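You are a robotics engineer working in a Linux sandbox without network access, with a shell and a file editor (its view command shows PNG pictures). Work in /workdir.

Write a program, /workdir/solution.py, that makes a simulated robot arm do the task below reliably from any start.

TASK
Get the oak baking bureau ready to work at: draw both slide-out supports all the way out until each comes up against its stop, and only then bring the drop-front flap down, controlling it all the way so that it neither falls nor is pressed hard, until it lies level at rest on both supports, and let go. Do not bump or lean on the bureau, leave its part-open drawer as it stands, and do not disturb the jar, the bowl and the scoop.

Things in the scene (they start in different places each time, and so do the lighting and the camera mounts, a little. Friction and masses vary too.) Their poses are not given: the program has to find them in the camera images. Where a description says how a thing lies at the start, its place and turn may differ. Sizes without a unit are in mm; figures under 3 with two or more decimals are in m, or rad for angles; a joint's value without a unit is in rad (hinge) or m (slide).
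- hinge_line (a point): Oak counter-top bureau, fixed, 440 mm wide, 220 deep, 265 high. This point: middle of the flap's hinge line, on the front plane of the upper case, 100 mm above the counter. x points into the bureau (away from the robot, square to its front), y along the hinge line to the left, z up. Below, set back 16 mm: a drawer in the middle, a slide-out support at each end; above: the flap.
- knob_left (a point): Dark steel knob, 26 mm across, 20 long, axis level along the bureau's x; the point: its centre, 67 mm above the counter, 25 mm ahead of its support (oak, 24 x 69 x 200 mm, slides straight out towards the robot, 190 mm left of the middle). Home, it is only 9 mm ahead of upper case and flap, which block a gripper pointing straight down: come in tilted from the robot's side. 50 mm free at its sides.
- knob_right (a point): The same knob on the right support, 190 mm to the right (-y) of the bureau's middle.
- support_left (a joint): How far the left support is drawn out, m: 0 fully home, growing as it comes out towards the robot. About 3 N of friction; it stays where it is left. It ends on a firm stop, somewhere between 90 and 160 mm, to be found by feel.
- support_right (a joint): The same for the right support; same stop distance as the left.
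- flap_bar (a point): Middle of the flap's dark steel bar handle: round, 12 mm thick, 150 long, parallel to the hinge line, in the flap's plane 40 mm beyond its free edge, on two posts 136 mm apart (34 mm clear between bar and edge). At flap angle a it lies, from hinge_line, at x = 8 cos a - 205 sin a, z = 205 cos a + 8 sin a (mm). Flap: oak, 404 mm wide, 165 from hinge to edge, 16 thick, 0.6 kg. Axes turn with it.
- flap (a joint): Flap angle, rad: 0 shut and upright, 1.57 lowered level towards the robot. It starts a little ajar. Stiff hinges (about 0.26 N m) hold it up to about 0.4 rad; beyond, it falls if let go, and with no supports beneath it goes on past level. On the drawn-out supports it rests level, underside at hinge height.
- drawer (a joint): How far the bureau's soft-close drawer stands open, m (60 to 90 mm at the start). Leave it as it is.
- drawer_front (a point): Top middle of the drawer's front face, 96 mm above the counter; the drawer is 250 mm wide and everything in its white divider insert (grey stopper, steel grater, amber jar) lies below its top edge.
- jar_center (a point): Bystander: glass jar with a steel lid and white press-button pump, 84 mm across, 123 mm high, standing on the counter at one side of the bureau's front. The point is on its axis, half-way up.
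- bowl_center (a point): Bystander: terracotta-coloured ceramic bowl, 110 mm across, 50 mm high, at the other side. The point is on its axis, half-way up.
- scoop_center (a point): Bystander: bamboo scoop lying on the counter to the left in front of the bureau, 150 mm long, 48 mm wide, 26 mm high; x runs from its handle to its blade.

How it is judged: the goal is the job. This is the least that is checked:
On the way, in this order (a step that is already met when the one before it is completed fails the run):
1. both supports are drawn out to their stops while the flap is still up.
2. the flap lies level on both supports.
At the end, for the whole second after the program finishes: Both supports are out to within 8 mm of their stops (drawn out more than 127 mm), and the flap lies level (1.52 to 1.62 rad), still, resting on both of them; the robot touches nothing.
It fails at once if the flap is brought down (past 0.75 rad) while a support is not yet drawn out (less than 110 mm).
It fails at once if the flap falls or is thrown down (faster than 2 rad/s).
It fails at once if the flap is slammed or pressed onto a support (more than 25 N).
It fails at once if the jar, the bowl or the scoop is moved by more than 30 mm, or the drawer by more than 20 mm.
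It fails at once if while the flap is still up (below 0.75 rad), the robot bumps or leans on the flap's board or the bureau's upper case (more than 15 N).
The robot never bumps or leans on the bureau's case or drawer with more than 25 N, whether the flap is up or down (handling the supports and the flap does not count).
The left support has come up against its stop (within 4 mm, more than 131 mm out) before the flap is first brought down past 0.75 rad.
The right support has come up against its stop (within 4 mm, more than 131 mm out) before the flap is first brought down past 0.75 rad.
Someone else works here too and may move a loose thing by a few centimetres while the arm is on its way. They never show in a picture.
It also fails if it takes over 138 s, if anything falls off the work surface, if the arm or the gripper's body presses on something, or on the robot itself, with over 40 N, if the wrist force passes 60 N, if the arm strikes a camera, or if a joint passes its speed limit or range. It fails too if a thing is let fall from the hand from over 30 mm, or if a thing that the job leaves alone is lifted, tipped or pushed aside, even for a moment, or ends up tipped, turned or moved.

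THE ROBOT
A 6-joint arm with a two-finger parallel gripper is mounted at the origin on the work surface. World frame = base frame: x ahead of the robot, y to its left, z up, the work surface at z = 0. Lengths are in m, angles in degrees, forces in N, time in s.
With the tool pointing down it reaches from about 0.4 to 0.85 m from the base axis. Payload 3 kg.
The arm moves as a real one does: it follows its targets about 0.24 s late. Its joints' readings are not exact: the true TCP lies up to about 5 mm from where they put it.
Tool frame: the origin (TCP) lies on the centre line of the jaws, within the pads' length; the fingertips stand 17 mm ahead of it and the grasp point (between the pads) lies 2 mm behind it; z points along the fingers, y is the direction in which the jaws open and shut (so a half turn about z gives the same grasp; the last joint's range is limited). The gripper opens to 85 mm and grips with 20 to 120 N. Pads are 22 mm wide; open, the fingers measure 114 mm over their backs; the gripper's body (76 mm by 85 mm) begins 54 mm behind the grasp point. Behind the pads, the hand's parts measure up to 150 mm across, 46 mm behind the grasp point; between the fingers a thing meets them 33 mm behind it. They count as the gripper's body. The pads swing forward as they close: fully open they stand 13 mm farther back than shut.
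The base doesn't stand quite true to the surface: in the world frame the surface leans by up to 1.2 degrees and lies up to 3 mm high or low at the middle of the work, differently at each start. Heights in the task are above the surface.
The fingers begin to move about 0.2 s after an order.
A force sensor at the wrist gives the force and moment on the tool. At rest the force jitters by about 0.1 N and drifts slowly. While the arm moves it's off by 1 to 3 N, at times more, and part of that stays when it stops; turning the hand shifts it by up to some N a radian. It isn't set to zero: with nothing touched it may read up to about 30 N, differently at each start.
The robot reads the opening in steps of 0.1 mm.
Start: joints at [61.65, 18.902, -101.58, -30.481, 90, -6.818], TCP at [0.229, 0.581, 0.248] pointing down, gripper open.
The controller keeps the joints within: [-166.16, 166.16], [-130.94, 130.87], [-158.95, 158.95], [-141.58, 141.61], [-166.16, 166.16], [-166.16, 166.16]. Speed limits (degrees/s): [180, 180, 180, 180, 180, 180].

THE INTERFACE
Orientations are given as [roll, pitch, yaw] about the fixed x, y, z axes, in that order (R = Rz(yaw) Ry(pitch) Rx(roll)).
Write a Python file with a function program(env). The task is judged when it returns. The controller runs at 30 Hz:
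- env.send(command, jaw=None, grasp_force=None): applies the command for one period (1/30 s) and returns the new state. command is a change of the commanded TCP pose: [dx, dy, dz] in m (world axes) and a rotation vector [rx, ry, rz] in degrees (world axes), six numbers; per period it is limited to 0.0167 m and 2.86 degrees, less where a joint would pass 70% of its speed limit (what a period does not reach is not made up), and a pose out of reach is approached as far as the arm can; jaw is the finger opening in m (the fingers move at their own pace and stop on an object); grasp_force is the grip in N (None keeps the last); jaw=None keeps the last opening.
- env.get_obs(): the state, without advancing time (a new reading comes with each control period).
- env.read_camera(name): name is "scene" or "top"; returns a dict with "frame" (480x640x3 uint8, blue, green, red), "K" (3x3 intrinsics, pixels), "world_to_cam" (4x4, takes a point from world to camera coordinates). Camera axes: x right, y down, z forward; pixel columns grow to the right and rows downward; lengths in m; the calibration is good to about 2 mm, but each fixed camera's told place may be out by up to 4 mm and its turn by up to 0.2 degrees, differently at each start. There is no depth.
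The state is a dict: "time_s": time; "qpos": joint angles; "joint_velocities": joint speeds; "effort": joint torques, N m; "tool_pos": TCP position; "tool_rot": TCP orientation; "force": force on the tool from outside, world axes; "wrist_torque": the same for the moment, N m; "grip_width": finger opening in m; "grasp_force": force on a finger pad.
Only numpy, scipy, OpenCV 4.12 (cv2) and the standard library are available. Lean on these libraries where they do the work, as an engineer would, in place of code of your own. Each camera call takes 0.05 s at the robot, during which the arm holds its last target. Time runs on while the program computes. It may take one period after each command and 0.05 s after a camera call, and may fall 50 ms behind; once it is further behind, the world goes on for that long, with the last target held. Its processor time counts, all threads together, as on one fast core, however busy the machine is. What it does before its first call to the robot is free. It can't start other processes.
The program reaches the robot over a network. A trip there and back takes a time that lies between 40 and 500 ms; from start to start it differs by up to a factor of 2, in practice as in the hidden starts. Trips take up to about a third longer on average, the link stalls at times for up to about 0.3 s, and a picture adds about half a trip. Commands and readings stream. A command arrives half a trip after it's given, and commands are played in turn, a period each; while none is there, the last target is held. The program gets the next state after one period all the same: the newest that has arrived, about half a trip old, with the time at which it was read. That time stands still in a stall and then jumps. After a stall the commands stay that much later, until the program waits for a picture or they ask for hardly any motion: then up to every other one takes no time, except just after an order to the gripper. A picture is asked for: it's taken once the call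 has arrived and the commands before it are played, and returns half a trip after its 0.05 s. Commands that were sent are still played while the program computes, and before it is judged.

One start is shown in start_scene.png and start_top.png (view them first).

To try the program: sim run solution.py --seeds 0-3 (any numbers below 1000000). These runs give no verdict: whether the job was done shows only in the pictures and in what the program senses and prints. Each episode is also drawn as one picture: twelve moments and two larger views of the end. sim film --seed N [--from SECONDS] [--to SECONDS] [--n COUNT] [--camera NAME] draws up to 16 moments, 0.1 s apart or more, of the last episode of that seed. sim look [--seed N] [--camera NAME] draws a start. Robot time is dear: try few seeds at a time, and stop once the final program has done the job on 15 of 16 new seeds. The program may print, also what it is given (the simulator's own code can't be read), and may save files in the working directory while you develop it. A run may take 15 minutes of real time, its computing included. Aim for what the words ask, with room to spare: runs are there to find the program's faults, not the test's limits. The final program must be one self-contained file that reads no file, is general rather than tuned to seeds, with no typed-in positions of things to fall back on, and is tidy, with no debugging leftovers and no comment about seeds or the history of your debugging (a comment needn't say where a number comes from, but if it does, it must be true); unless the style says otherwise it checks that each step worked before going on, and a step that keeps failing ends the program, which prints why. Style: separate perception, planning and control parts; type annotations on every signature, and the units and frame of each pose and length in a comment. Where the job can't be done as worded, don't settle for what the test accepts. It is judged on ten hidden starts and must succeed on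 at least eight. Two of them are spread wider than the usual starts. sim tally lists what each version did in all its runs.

View /workdir/start_scene.png

View /workdir/start_top.png

```bash
cd /workdir; ls -la; sim --help; sim run --help; sim look --help; sim film --help; python3 --version; nproc
```

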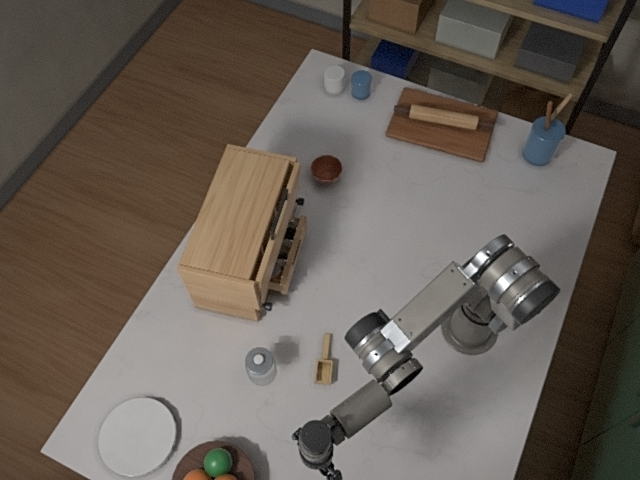

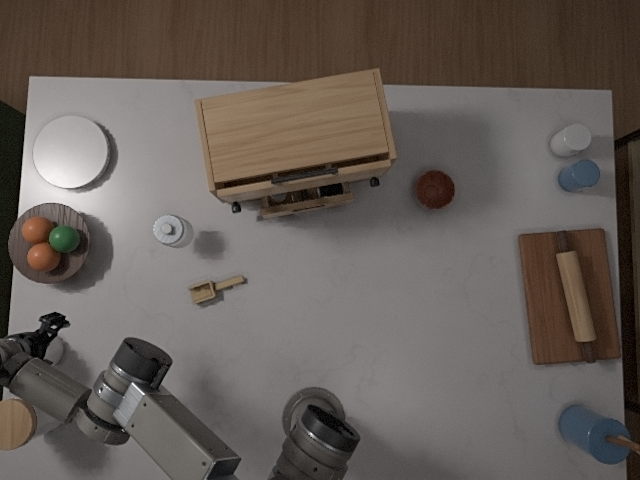

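```text
total 812
drwxr-xr-x  3 agent agent   4096 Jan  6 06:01 .
drwxr-xr-x 23 root  root    4096 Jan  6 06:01 ..
drwxr-xr-x  2 agent agent   4096 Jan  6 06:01 pics
-rw-r--r--  1 agent agent 428861 Jan  1  1970 start_scene.png
-rw-r--r--  1 agent agent 385285 Jan  1  1970 start_top.png
usage: sim [-h] {run,look,film,tally} ...

positional arguments:
  {run,look,film,tally}

options:
  -h, --help            show this help message and exit
usage: sim run [-h] [--seeds SEEDS] [--film] program

positional arguments:
  program

options:
  -h, --help     show this help message and exit
  --seeds SEEDS
  --film
usage: sim look [-h] [--seed SEED] [--camera CAMERA]

options:
  -h, --help       show this help message and exit
  --seed SEED
  --camera CAMERA
usage: sim film [-h] [--seed SEED] [--from START] [--to STOP] [--n N]
                [--camera CAMERA]

options:
  -h, --help       show this help message and exit
  --seed SEED
  --from START
  --to STOP
  --n N
  --camera CAMERA
Python 3.13.15
4
```

```bash
cd /workdir; mkdir -p data; cat > grab.py <<'E'
import numpy as np, pickle, time, os
def program(env):
    o=env.get_obs()
    d={n:env.read_camera(n) for n in ("scene","top")}
    d['top2']=env.read_camera('top')
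    d['obs']=o
    np.set_printoptions(precision=4,suppress=True)
    print(o)
    for n in ("scene","top"): print(d[n]['K'],d[n]['world_to_cam'])
    print(env.get_obs()['time_s'])
    pickle.dump(d,open('data/g_%d.pkl'%int(time.time()*1000),'wb'))
E
sim run grab.py --seeds 0-1; ls -la data pics; sim look --seed 2; sim tally
```

```text
seed 0: ran (2.66 s)
  peaks (forces smoothed over 0.04 s; joint_speed as a share of its limit): {'wrist_N': 0.02, 'joint_speed': 0.0}
  printed:
    {'time_s': 0.0, 'qpos': array([  61.6541,   18.9296, -101.6009,  -30.4625,   90.0002,   -6.8189]), 'joint_velocities': array([ 0.0872, -0.0467, -0.1481, -0.0712, -0.1207, -0.0046]), 'effort': array([ -0.1433, -49.6679,  22.923 ,  -5.6339,  -0.0016,   0.0016]), 'tool_pos': array([0.2292, 0.5812, 0.2477]), 'tool_rot': array([-179.9917,    0.0676,   68.473 ]), 'force': array([  3.7099,   6.915 , -11.5688]), 'wrist_torque': array([ 0.1664, -0.2178, -0.0754]), 'grasp_force': 0.0, 'grip_width': 0.08534599999999999}
    [[630.0948   0.     325.7394]
     [  0.     630.0948 236.7356]
     [  0.       0.       1.    ]] [[-0.8908 -0.4543 -0.0009  0.4189]
     [-0.403   0.7912 -0.46    0.2585]
     [ 0.2097 -0.4095 -0.8879  1.9296]
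     [ 0.      0.      0.      1.    ]]
    [[478.0198   0.     313.7141]
     [  0.     478.0198 237.254 ]
     [  0.       0.       1.    ]] [[-0.0059 -0.9999 -0.009   0.0046]
     [-0.9926  0.007  -0.1211  0.5001]
     [ 0.1212  0.0082 -0.9926  1.2781]
     [ 0.      0.      0.      1.    ]]
    1.2167
seed 1: ran (2.57 s)
  peaks (forces smoothed over 0.04 s; joint_speed as a share of its limit): {'wrist_N': 0.02, 'joint_speed': 0.0}
  printed:
    {'time_s': 0.0, 'qpos': array([  61.6627,   18.9298, -101.6016,  -30.4627,   90.0004,   -6.818 ]), 'joint_velocities': array([-0.0221,  0.0161, -0.1218, -0.0033,  0.1801,  0.1272]), 'effort': array([ -0.6206, -49.0683,  28.2236,  -5.6504,  -0.0051,   0.0039]), 'tool_pos': array([0.2292, 0.5812, 0.2477]), 'tool_rot': array([-179.9915,    0.0681,   68.4807]), 'force': array([ 0.9702, -6.7459, -2.9873]), 'wrist_torque': array([-0.0604,  0.0346, -0.0769]), 'grasp_force': 0.0, 'grip_width': 0.08534599999999999}
    [[630.0948   0.     325.7394]
     [  0.     630.0948 236.7356]
     [  0.       0.       1.    ]] [[-0.8825 -0.47    0.0168  0.4262]
     [-0.4244  0.7804 -0.4591  0.26  ]
     [ 0.2027 -0.4123 -0.8882  1.889 ]
     [ 0.      0.      0.      1.    ]]
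    [[478.0198   0.     313.7141]
     [  0.     478.0198 237.254 ]
     [  0.       0.       1.    ]] [[-0.0201 -0.9998 -0.0006  0.0245]
     [-0.9933  0.0201 -0.114   0.4999]
     [ 0.114  -0.0017 -0.9935  1.303 ]
     [ 0.      0.      0.      1.    ]]
    1.1417
2 run
data:
total 5416
drwxr-xr-x 2 agent agent    4096 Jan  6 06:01 .
drwxr-xr-x 4 agent agent    4096 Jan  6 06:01 ..
-rw-r--r-- 1 agent agent 2766569 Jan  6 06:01 g_1799215308537.pkl
-rw-r--r-- 1 agent agent 2766569 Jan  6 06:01 g_1799215308886.pkl

pics:
total 8
drwxr-xr-x 2 agent agent 4096 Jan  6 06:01 .
drwxr-xr-x 4 agent agent 4096 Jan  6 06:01 ..
picture: /workdir/pics/look_1.png
version 1, grab.py: 2 runs, on seeds 0-1; peak wrist force 0 N, highest fall 0 mm, largest shift of a thing to be left alone 0 mm
The program as it stands hasn't run.
```

View /workdir/pics/look_1.png

```bash
cd /workdir; for s in 3 4 5 6 7 8 9 10; do sim look --seed $s; done; python3 -c "
import cv2,glob
for f in sorted(glob.glob('pics/*')): print(f,cv2.imread(f).shape)
import pickle,numpy as np
ims=[]
for f in sorted(glob.glob('data/g_*')):
    d=pickle.load(open(f,'rb'))
    a=cv2.resize(d['top']['frame'][50:260,170:430],None,fx=4,fy=4,interpolation=cv2.INTER_CUBIC)
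    b=cv2.resize(d['scene']['frame'][130:340,150:350],None,fx=4,fy=4,interpolation=cv2.INTER_CUBIC)
    ims.append(np.hstack([a,b]))
cv2.imwrite('z.png',np.vstack(ims))
"
```

View /workdir/z.png

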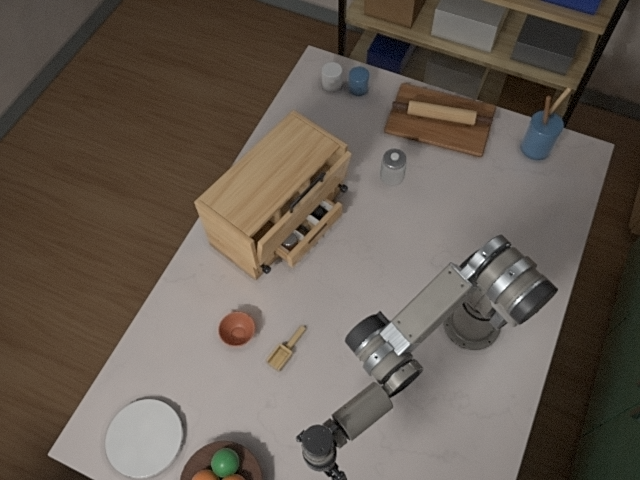

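```text
picture: /workdir/pics/look_2.png
picture: /workdir/pics/look_3.png
picture: /workdir/pics/look_4.png
picture: /workdir/pics/look_5.png
picture: /workdir/pics/look_6.png
picture: /workdir/pics/look_7.png
picture: /workdir/pics/look_8.png
picture: /workdir/pics/look_9.png
pics/look_1.png (480, 640, 3)
pics/look_2.png (480, 640, 3)
pics/look_3.png (480, 640, 3)
pics/look_4.png (480, 640, 3)
pics/look_5.png (480, 640, 3)
pics/look_6.png (480, 640, 3)
pics/look_7.png (480, 640, 3)
pics/look_8.png (480, 640, 3)
pics/look_9.png (480, 640, 3)
```

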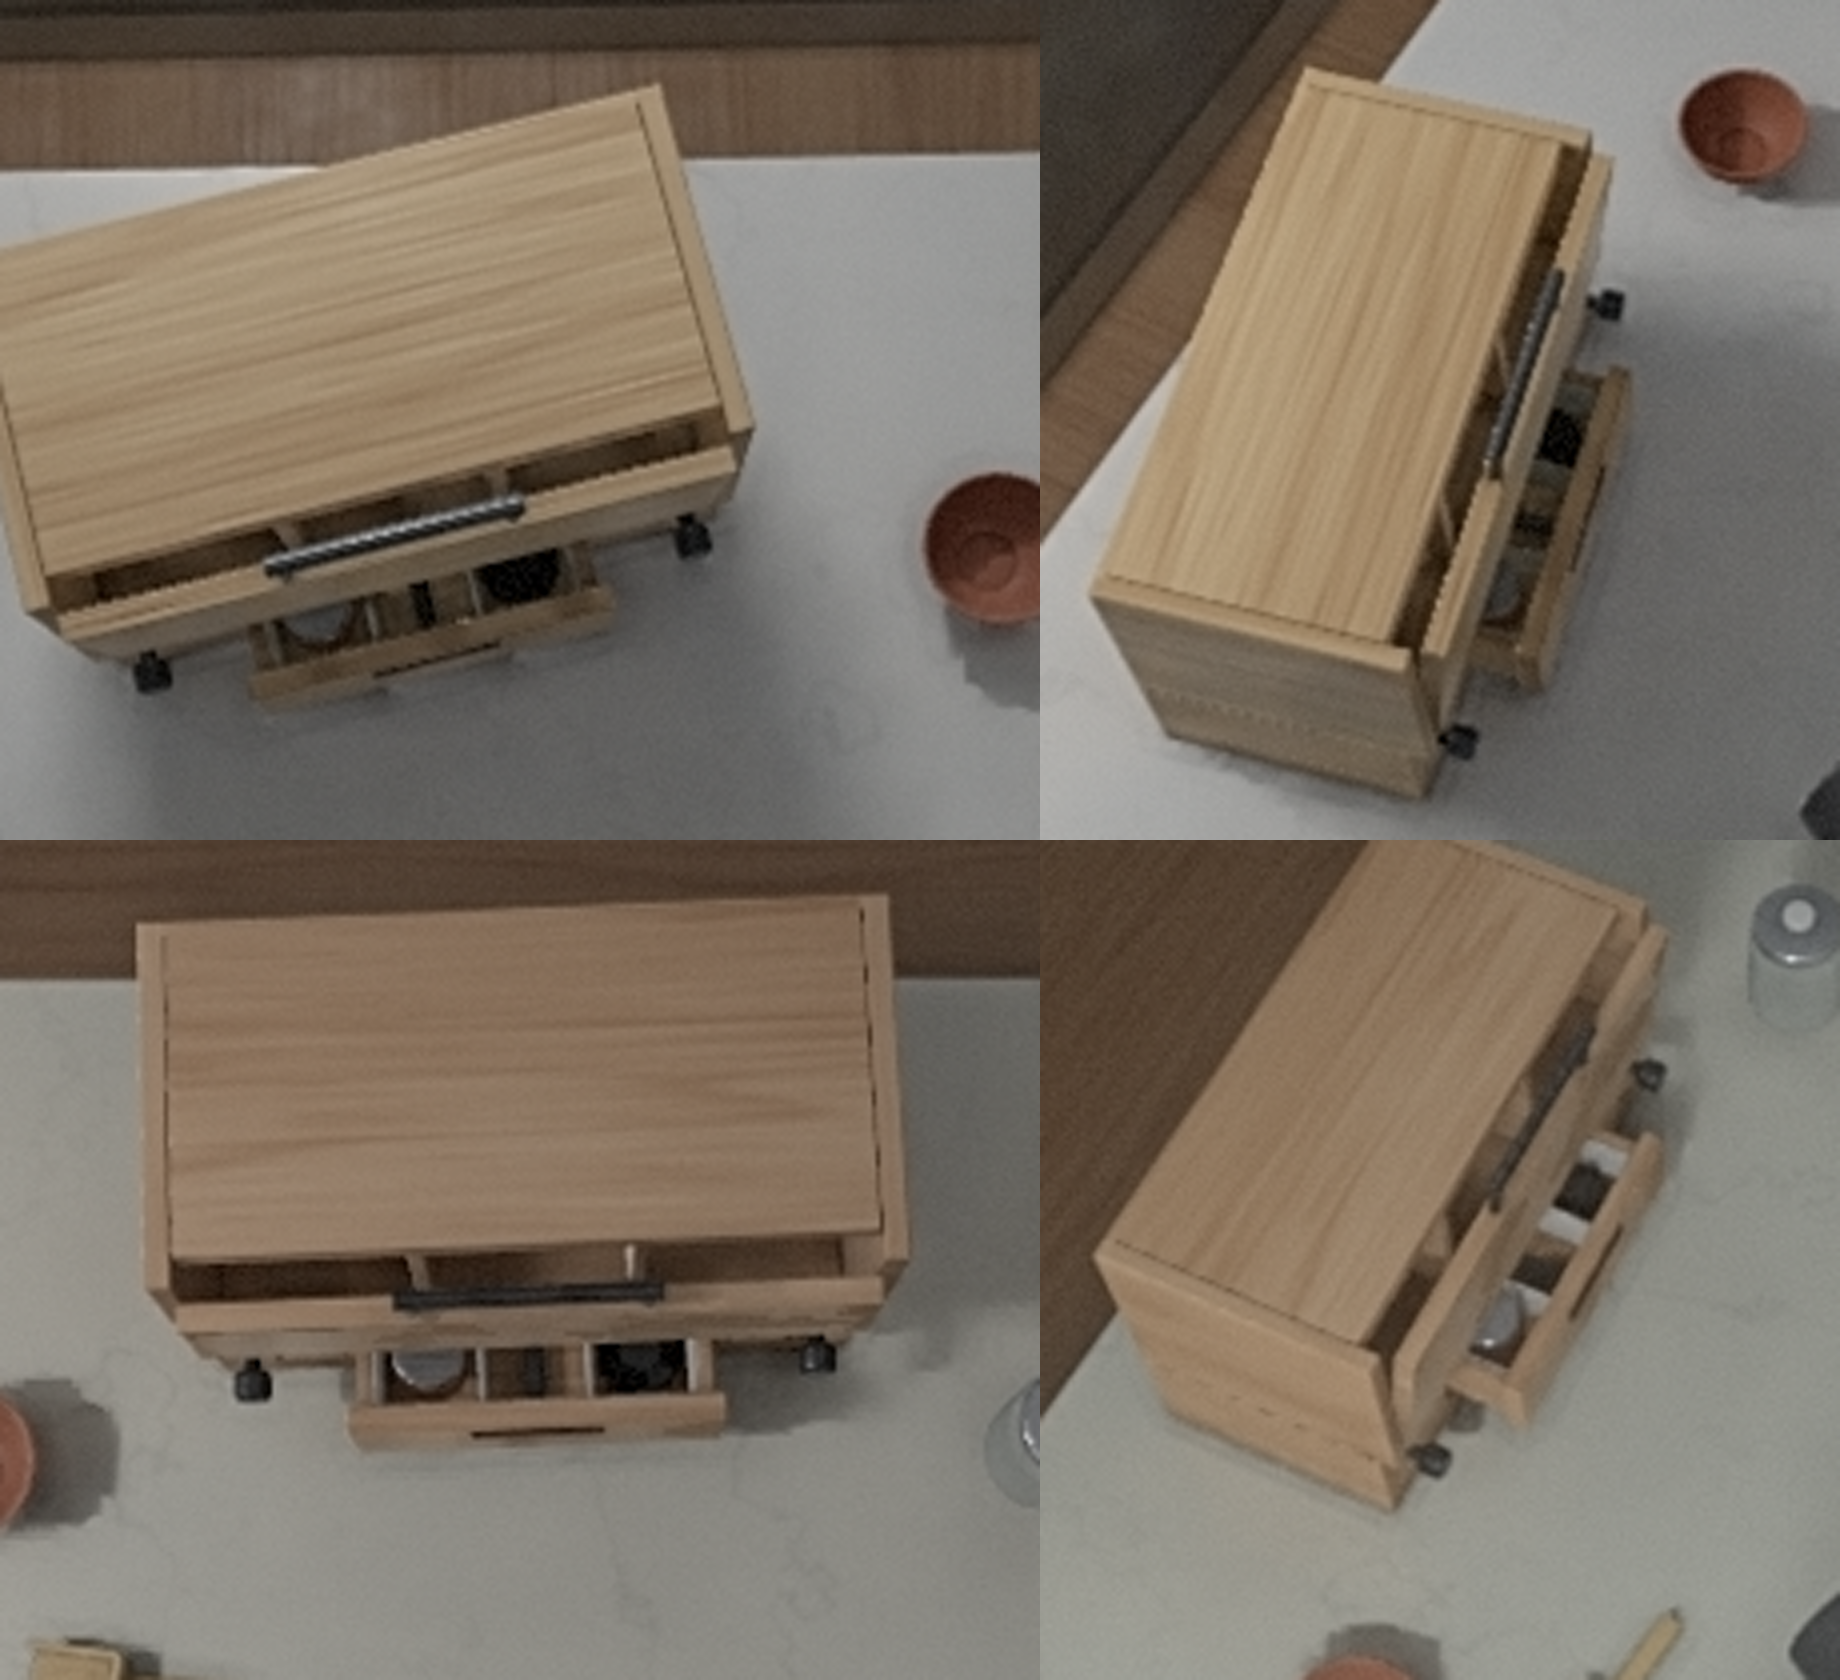

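```bash
cd /workdir; for s in 3 4 5 6 7 8 9 10 11; do sim look --seed $s --camera top >/dev/null; done; python3 -c "
import cv2,glob,numpy as np
L=[cv2.imread('pics/look_%d.png'%i) for i in range(1,19)]
f=lambda l:np.vstack([np.hstack(l[i:i+3]) for i in (0,3,6)])
cv2.imwrite('a.png',f(L[:9]));cv2.imwrite('b.png',f(L[9:]))
"
```

View /workdir/a.png

View /workdir/b.png

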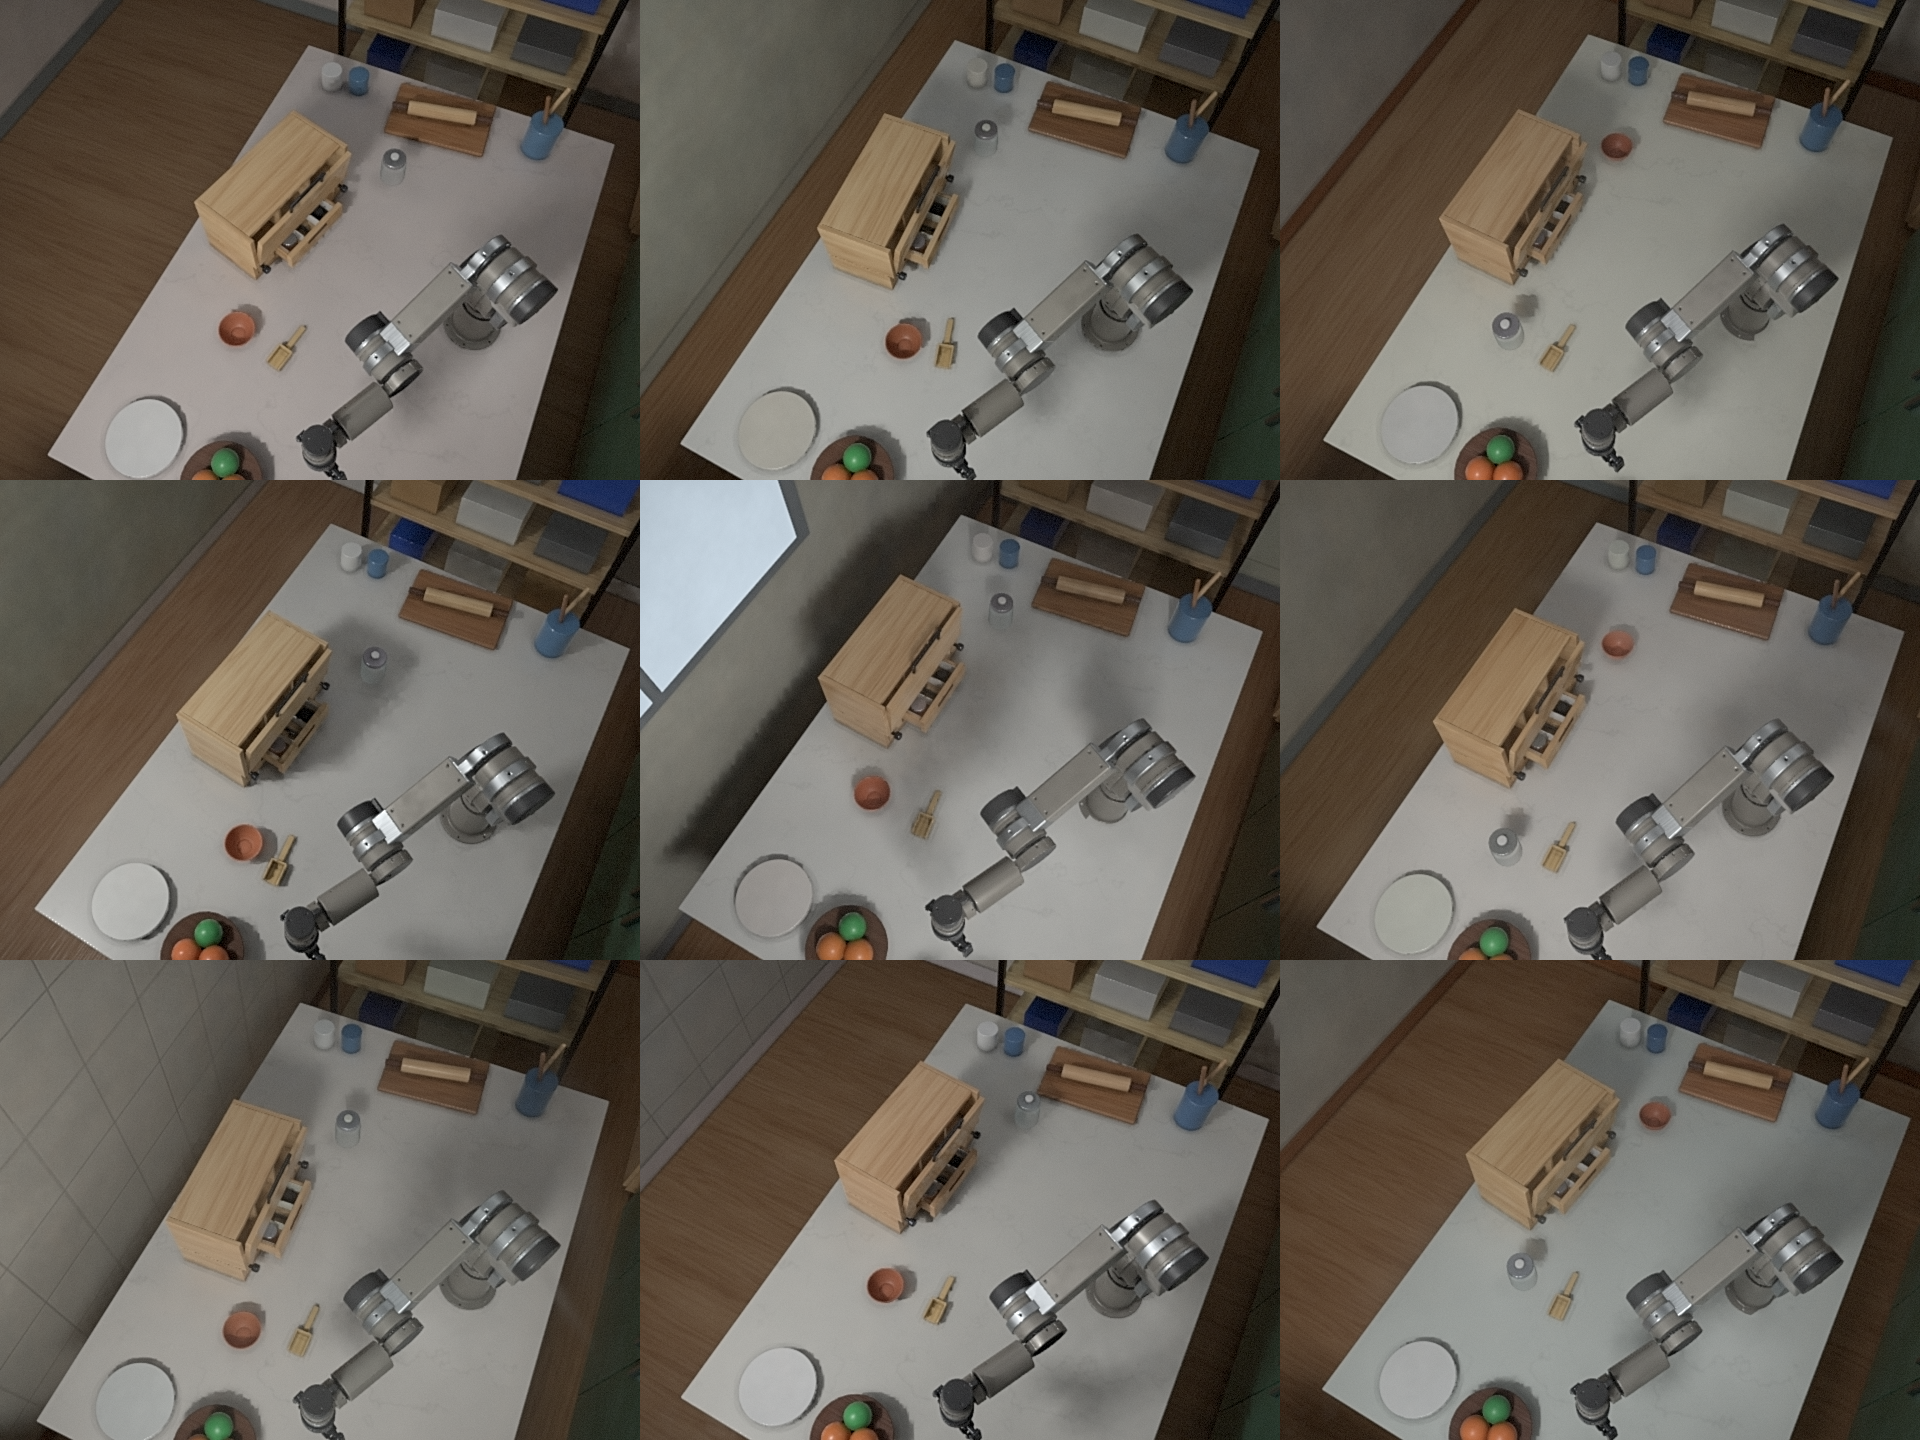

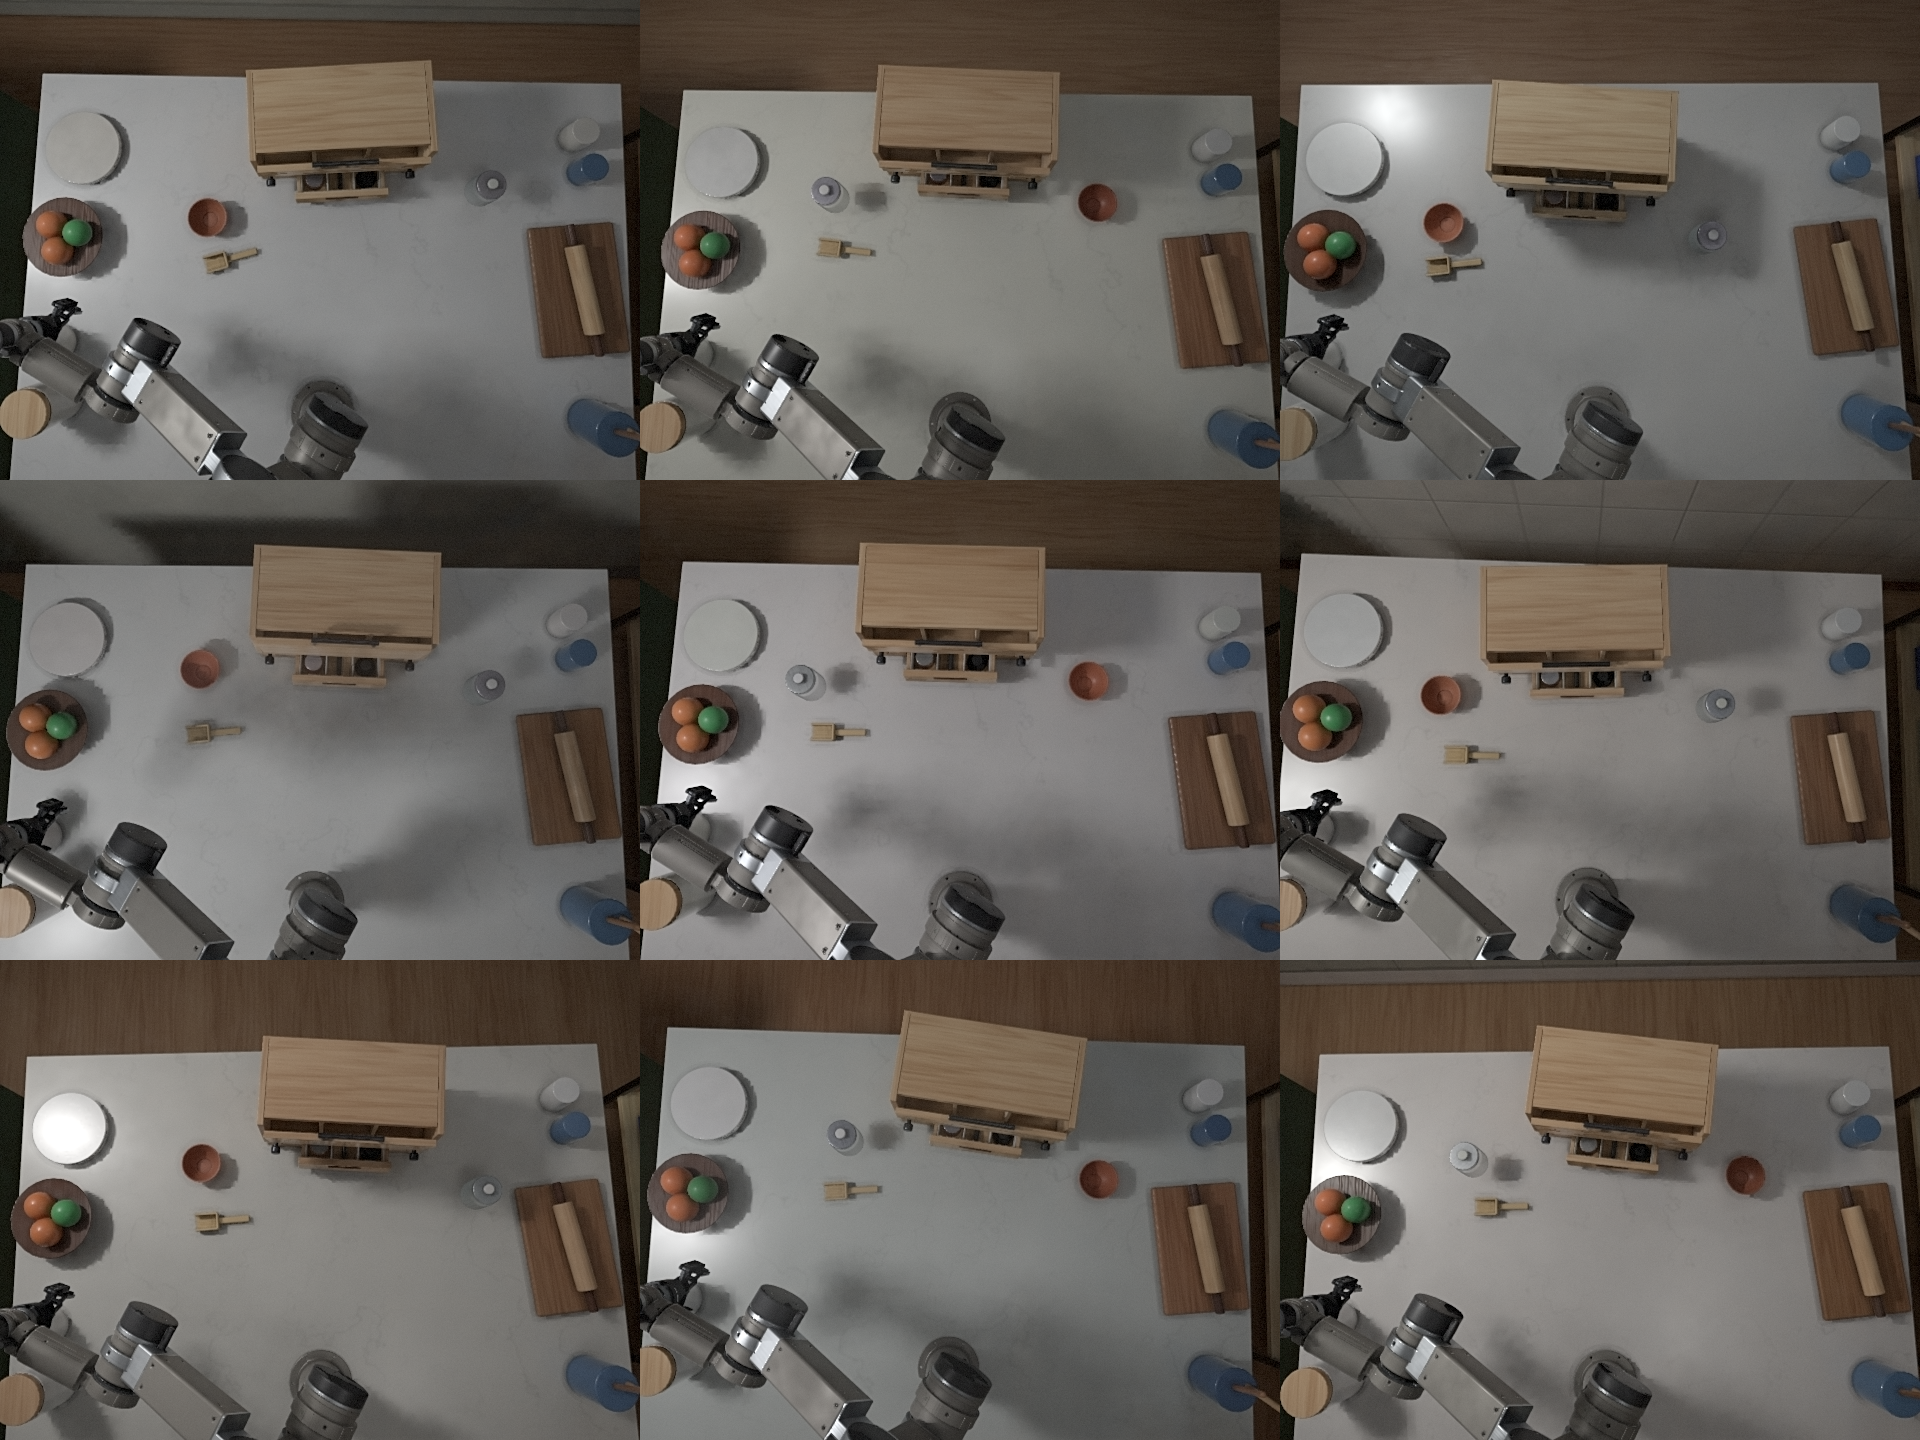

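```bash
cd /workdir; cat > kin.py <<'E'
import numpy as np, pickle, time
from scipy.spatial.transform import Rotation as R
def program(env):
    o=env.get_obs()
    d={n:env.read_camera(n) for n in ("scene","top")}
    pickle.dump(d,open('data/g_%d.pkl'%int(time.time()*1000),'wb'))
    p=np.array(o['tool_pos']); r=R.from_euler('xyz',o['tool_rot'],degrees=True)
    log=[];pics=[]
    def go(p1,r1,T,jaw=None):
        nonlocal p,r
        p0,r0=p.copy(),r; n=int(T*30); dv=(r1*r0.inv()).as_rotvec()
        for i in range(1,n+1):
            s=.5-.5*np.cos(np.pi*i/n)
            pn=p0+s*(np.array(p1)-p0); rn=R.from_rotvec(dv*s)*r0
            o=env.send(np.r_[pn-p,(rn*r.inv()).as_rotvec(degrees=True)],jaw=jaw)
            p,r=pn,rn
            log.append((p.copy(),r.as_quat(),o))
    E=lambda t,y,ro=0:R.from_euler('x',ro,degrees=True)*R.from_euler('y',-t,degrees=True)*R.from_euler('xyz',[180,0,y],degrees=True)
    def pic():
        go(p,r,1.0)
        pics.append(({n:env.read_camera(n) for n in ("scene","top")},env.get_obs()))
    go([.3,.5,.4],r,1.5)
    go([.48,.19,.42],E(0,0),2.5,jaw=.045); pic()
    go([.48,.19,.42],E(50,0,-25),2); pic()
    go([.48,-.19,.42],E(50,0,25),2.5,jaw=.012); pic()
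    go([.48,0,.42],E(0,90),3); pic()
    pickle.dump((log,pics),open('data/kin.pkl','wb'))
E
sim run kin.py --seeds 2
```

```text
seed 2: ran (21.23 s, 0.13 s of it while the program computed)
  peaks (forces smoothed over 0.04 s; joint_speed as a share of its limit): {'wrist_N': 0.71, 'joint_speed': 0.42}
seed 2 drawn, picture: /workdir/pics/film_3_2.png
1 run
```

View /workdir/pics/film_3_2.png

```bash
cd /workdir; python3 -c "import matplotlib; print(matplotlib.__version__)"; cat > fitkin.py <<'E'
import numpy as np,pickle,cv2
from scipy.spatial.transform import Rotation as R
from scipy.optimize import least_squares
np.set_printoptions(precision=4,suppress=True,linewidth=200)
log,pics=pickle.load(open('data/kin.pkl','rb'))
for p,q,o in log[::12]: print('%.2f'%o['time_s'],p,o['tool_pos'],o['qpos'].round(1),o['force'].round(1),o['wrist_torque'].round(2),round(o['grip_width'],4))
Q=np.radians([o['qpos'] for _,_,o in log]);P=np.array([o['tool_pos'] for _,_,o in log]);RR=R.from_euler('xyz',[o['tool_rot'] for _,_,o in log],degrees=True)
# orientation: search axes signs
import itertools
ax={'x':[1,0,0],'y':[0,1,0],'z':[0,0,1],'-x':[-1,0,0],'-y':[0,-1,0],'-z':[0,0,-1]}
best=[]
for c in itertools.product(['z'],['y','-y'],['y','-y'],ax,ax,ax):
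    r=R.identity(len(Q[::10]))
    for j in range(6): r=r*R.from_rotvec(np.outer(Q[::10,j],ax[c[j]]))
    e=r.inv()*RR[::10]
    best.append(((e*e[0].inv()).magnitude().max(),c,e[0].as_matrix()))
best.sort(key=lambda b:b[0]);print(best[:2])
c=best[0][1]
r=R.identity(len(Q));A=[np.tile(np.eye(3),(len(Q),1,1))]
for j in range(6):
    r=r*R.from_rotvec(np.outer(Q[:,j],ax[c[j]]));A.append(r.as_matrix())
A=np.concatenate(A,2).reshape(-1,21)
x=np.linalg.lstsq(A,P.ravel(),rcond=1e-6)[0];print(x.reshape(-1,3),np.abs(A@x-P.ravel()).max())
cv2.imwrite('a.png',np.vstack([np.hstack([d['scene']['frame'],d['top']['frame']]) for d,o in pics]))
E
python3 fitkin.py
```

View /workdir/a.png

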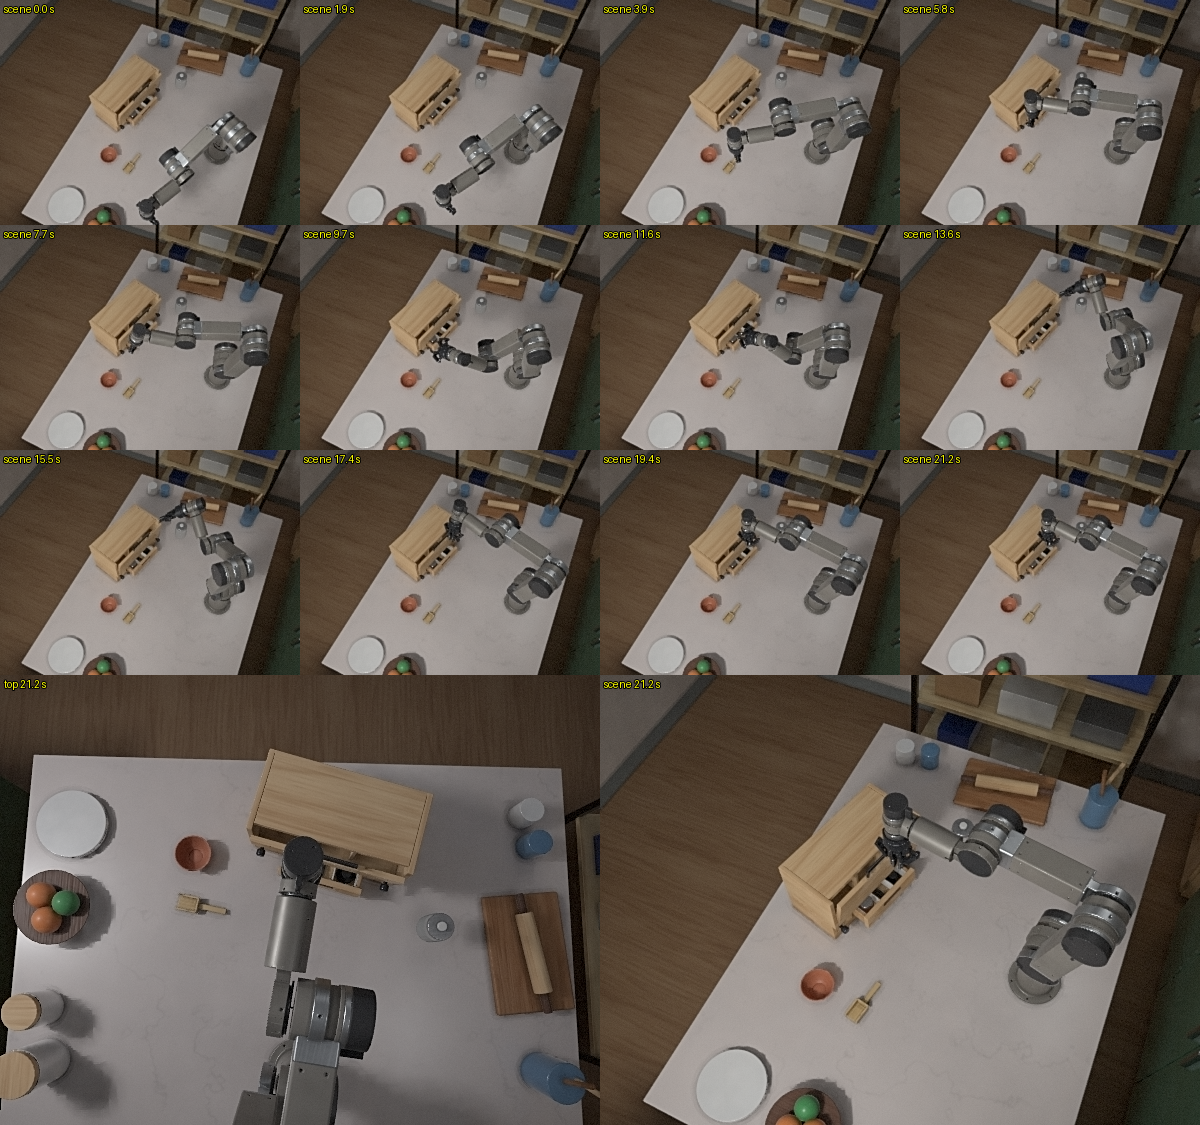

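```text
0.74 [0.2294 0.5811 0.2479] [0.2293 0.5812 0.2477] [  61.7   18.9 -101.6  -30.5   90.    -6.8] [-0.2 -2.3 -9.9] [ 0.08  0.12 -0.04] 0.0853
1.15 [0.2429 0.5656 0.277 ] [0.2293 0.5812 0.2477] [  61.7   18.9 -101.6  -30.5   90.    -6.8] [-0.3 -2.6 -9.8] [ 0.07  0.12 -0.03] 0.0853
1.55 [0.2708 0.5335 0.3371] [0.2386 0.5698 0.2694] [  60.4   16.2 -100.8  -27.    90.    -8.1] [ -0.   -2.  -11.1] [ 0.11  0.13 -0.04] 0.0853
1.94 [0.2946 0.5062 0.3884] [0.2642 0.5419 0.323 ] [ 56.9  10.7 -97.5 -18.1  90.  -11.5] [ -2.   -2.3 -10.5] [ 0.09  0.13 -0.04] 0.0853
2.34 [0.3013 0.4978 0.4001] [0.2895 0.5127 0.3778] [ 53.3   6.5 -92.2  -8.7  90.  -15.2] [-0.1 -2.6 -9.7] [ 0.07  0.14 -0.03] 0.0853
2.74 [0.3195 0.4665 0.4022] [0.3002 0.4996 0.399 ] [ 51.7   5.1 -89.8  -4.9  90.  -16.5] [  0.2  -2.  -10.3] [ 0.11  0.12 -0.04] 0.0766
3.15 [0.3551 0.4051 0.4061] [0.316  0.4747 0.404 ] [ 48.9   3.  -91.4  -4.5  90.  -13.9] [ 0.3 -2.9 -9.3] [ 0.12  0.13 -0.03] 0.045
3.55 [0.3994 0.3288 0.411 ] [0.3482 0.4188 0.4064] [ 42.4  -1.1 -95.   -3.9  90.   -8. ] [ 0.4 -2.  -9.9] [ 0.15  0.11 -0.05] 0.045
3.94 [0.4414 0.2565 0.4157] [0.3901 0.3471 0.4111] [ 33.5  -4.7 -97.6  -2.9  90.   -1.1] [ 0.9 -1.8 -9.5] [ 0.16  0.06 -0.04] 0.045
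4.34 [0.4706 0.2062 0.419 ] [0.4326 0.2734 0.4156] [ 24.   -6.5 -98.3  -1.9  90.    5.6] [-0.2 -3.1 -9.7] [ 0.16  0.03 -0.02] 0.045
4.75 [0.48 0.19 0.42] [0.4634 0.2159 0.4186] [ 16.6  -6.5 -97.8  -1.3  90.   10.9] [-0.4 -3.4 -9.7] [ 0.17 -0.02 -0.01] 0.045
5.14 [0.48 0.19 0.42] [0.4783 0.1927 0.4206] [ 13.7  -5.8 -96.8  -1.1  90.   13.1] [ -1.6  -3.7 -10. ] [ 0.17 -0.03  0.  ] 0.045
5.55 [0.48 0.19 0.42] [0.48   0.1904 0.4206] [ 13.4  -5.7 -96.7  -1.1  90.   13.4] [-1.7 -3.2 -9.8] [ 0.17 -0.02 -0.04] 0.045
6.79 [0.48 0.19 0.42] [0.4801 0.1903 0.4206] [ 13.4  -5.7 -96.7  -1.1  90.   13.4] [-1.6 -3.  -9.7] [ 0.17 -0.02 -0.02] 0.045
7.17 [0.48 0.19 0.42] [0.4823 0.188  0.4196] [ 13.4  -5.8 -97.4  -2.2  89.3  13.4] [ -0.8  -2.8 -10.1] [ 0.17 -0.04 -0.02] 0.045
7.58 [0.48 0.19 0.42] [0.4828 0.1873 0.419 ] [  15.5   -8.5 -105.2  -13.9   83.7   13.5] [-1.  -3.5 -9. ] [ 0.21  0.08 -0.01] 0.045
7.98 [0.48 0.19 0.42] [0.4841 0.1878 0.4188] [  19.6  -10.3 -118.   -36.2   73.4   12.4] [-1.8 -2.8 -9.4] [0.29 0.21 0.01] 0.045
8.39 [0.48 0.19 0.42] [0.4841 0.1881 0.423 ] [  23.9   -5.8 -130.1  -66.2   62.2    7.8] [ -0.9  -3.  -10.4] [0.33 0.35 0.01] 0.045
8.78 [0.48 0.19 0.42] [0.4828 0.1877 0.4235] [  26.2    3.2 -135.6  -90.1   55.4    2.5] [ -1.6  -3.4 -10.3] [0.35 0.44 0.01] 0.045
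9.18 [0.48 0.19 0.42] [0.4809 0.1888 0.4219] [  27.     6.4 -136.7  -96.8   53.8    0.6] [ -1.3  -3.2 -10.2] [0.33 0.45 0.02] 0.045
10.44 [0.48   0.1898 0.42  ] [0.4801 0.1902 0.4206] [  27.2    6.7 -136.8  -97.3   53.7    0.3] [-1.6 -3.3 -9.6] [0.32 0.45 0.01] 0.045
10.83 [0.48   0.1625 0.42  ] [0.4801 0.1902 0.4206] [  27.2    6.7 -136.8  -97.3   53.7    0.3] [-1.7 -3.3 -9.7] [ 0.31  0.44 -0.  ] 0.045
11.23 [0.48  0.095 0.42 ] [0.4803 0.1718 0.4183] [  23.9    5.9 -138.8  -99.8   57.7   -0.6] [-1.8 -3.  -9.5] [0.32 0.45 0.02] 0.012
11.63 [0.48  0.004 0.42 ] [0.4813 0.1123 0.418 ] [  12.4    2.6 -143.6 -104.8   71.1   -3.2] [ -1.7  -2.2 -11. ] [0.28 0.44 0.04] 0.012
12.03 [ 0.48  -0.088  0.42 ] [0.4818 0.0264 0.4206] [  -7.2   -2.  -147.6 -105.7   93.3   -7.4] [ -1.8  -3.1 -10.1] [0.17 0.45 0.02] 0.012
12.44 [ 0.48   -0.1583  0.42  ] [ 0.4805 -0.0661  0.4154] [ -28.1   -6.1 -147.6  -95.5  116.6  -13.2] [-0.4 -3.4 -9.7] [0.06 0.46 0.01] 0.012
12.84 [ 0.48   -0.1893  0.42  ] [ 0.4803 -0.1414  0.4156] [ -41.6   -7.9 -142.9  -80.   131.5  -19.2] [-1.  -1.2 -9.9] [-0.01  0.46 -0.  ] 0.012
13.24 [ 0.48 -0.19  0.42] [ 0.4798 -0.1817  0.4163] [ -47.3   -8.1 -138.8  -69.5  137.8  -23. ] [ -1.4  -3.1 -11. ] [-0.04  0.48 -0.  ] 0.012
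13.64 [ 0.48 -0.19  0.42] [ 0.48   -0.1893  0.4201] [ -48.3   -8.3 -137.7  -67.3  138.8  -23.6] [ -1.4  -3.2 -10.7] [-0.05  0.47  0.01] 0.012
14.88 [ 0.48   -0.1891  0.42  ] [ 0.4801 -0.1898  0.4206] [ -48.3   -8.3 -137.6  -67.2  138.8  -23.6] [ -1.5  -3.  -11.1] [-0.05  0.47  0.02] 0.012
15.29 [ 0.48   -0.1756  0.42  ] [ 0.4799 -0.1896  0.4208] [ -48.3   -8.6 -137.4  -66.5  138.8  -24.2] [ -1.6  -3.2 -10.6] [-0.04  0.47  0.  ] 0.012
15.69 [ 0.48   -0.1481  0.42  ] [ 0.4795 -0.1817  0.4215] [ -47.5  -11.7 -135.2  -57.3  138.1  -31.4] [ -1.5  -2.9 -10.1] [-0.06  0.47 -0.01] 0.012
16.09 [ 0.48   -0.1115  0.42  ] [ 0.4803 -0.1576  0.4213] [ -44.   -16.  -129.1  -39.5  134.2  -46.5] [ -1.7  -1.9 -10. ] [-0.08  0.44 -0.01] 0.012
16.49 [ 0.48  -0.072  0.42 ] [ 0.4807 -0.1224  0.4211] [ -37.9  -17.5 -120.6  -22.6  126.3  -63.4] [ -0.5  -5.3 -10.9] [-0.1   0.36 -0.03] 0.012
16.89 [ 0.48   -0.0365  0.42  ] [ 0.4794 -0.0822  0.4247] [ -29.5  -16.9 -112.6  -11.4  115.5  -77.6] [-1.6 -4.2 -8.1] [-0.07  0.28 -0.04] 0.012
17.28 [ 0.48   -0.0111  0.42  ] [ 0.4791 -0.0463  0.4246] [ -20.8  -14.9 -106.8   -5.   104.6  -88. ] [ 0.2 -2.2 -9.1] [-0.04  0.23 -0.04] 0.012
17.68 [ 0.48   -0.0002  0.42  ] [ 0.4789 -0.0186  0.4246] [ -13.7  -13.2 -103.3   -1.6   95.8  -95. ] [ -0.7  -2.9 -10.4] [ 0.01  0.18 -0.05] 0.012
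18.08 [0.48 0.   0.42] [ 0.4799 -0.0024  0.4212] [  -9.6  -11.8 -101.7   -0.1   90.9  -98.4] [-0.1 -2.1 -9.5] [ 0.05  0.17 -0.03] 0.012
18.48 [0.48 0.   0.42] [0.4801 0.0001 0.4206] [  -8.9  -11.6 -101.5    0.1   90.1  -98.9] [-0.1 -1.9 -9.7] [ 0.03  0.15 -0.03] 0.012
[(np.float64(1.2008898127460164e-15), ('z', 'y', '-y', 'y', 'z', '-y'), array([[ 0., -1., -0.],
       [ 0.,  0., -1.],
       [ 1.,  0.,  0.]])), (np.float64(1.0896011323658996), ('z', '-y', '-y', 'y', 'z', '-y'), array([[ 0.0248, -0.997 ,  0.0729],
       [-0.6094, -0.0729, -0.7895],
       [ 0.7925, -0.0248, -0.6094]]))]
[[ 0.     -0.      0.1378]
 [-0.      0.0185  0.1378]
 [-0.      0.0185  0.3619]
 [ 0.      0.0185  0.3148]
 [-0.      0.0185  0.116 ]
 [ 0.     -0.105   0.116 ]
 [ 0.     -0.1049 -0.    ]] 5.551115123125783e-16
Traceback (most recent call last):
  File "<string>", line 1, in <module>
    import matplotlib; print(matplotlib.__version__)
    ^^^^^^^^^^^^^^^^^
ModuleNotFoundError: No module named 'matplotlib'
```

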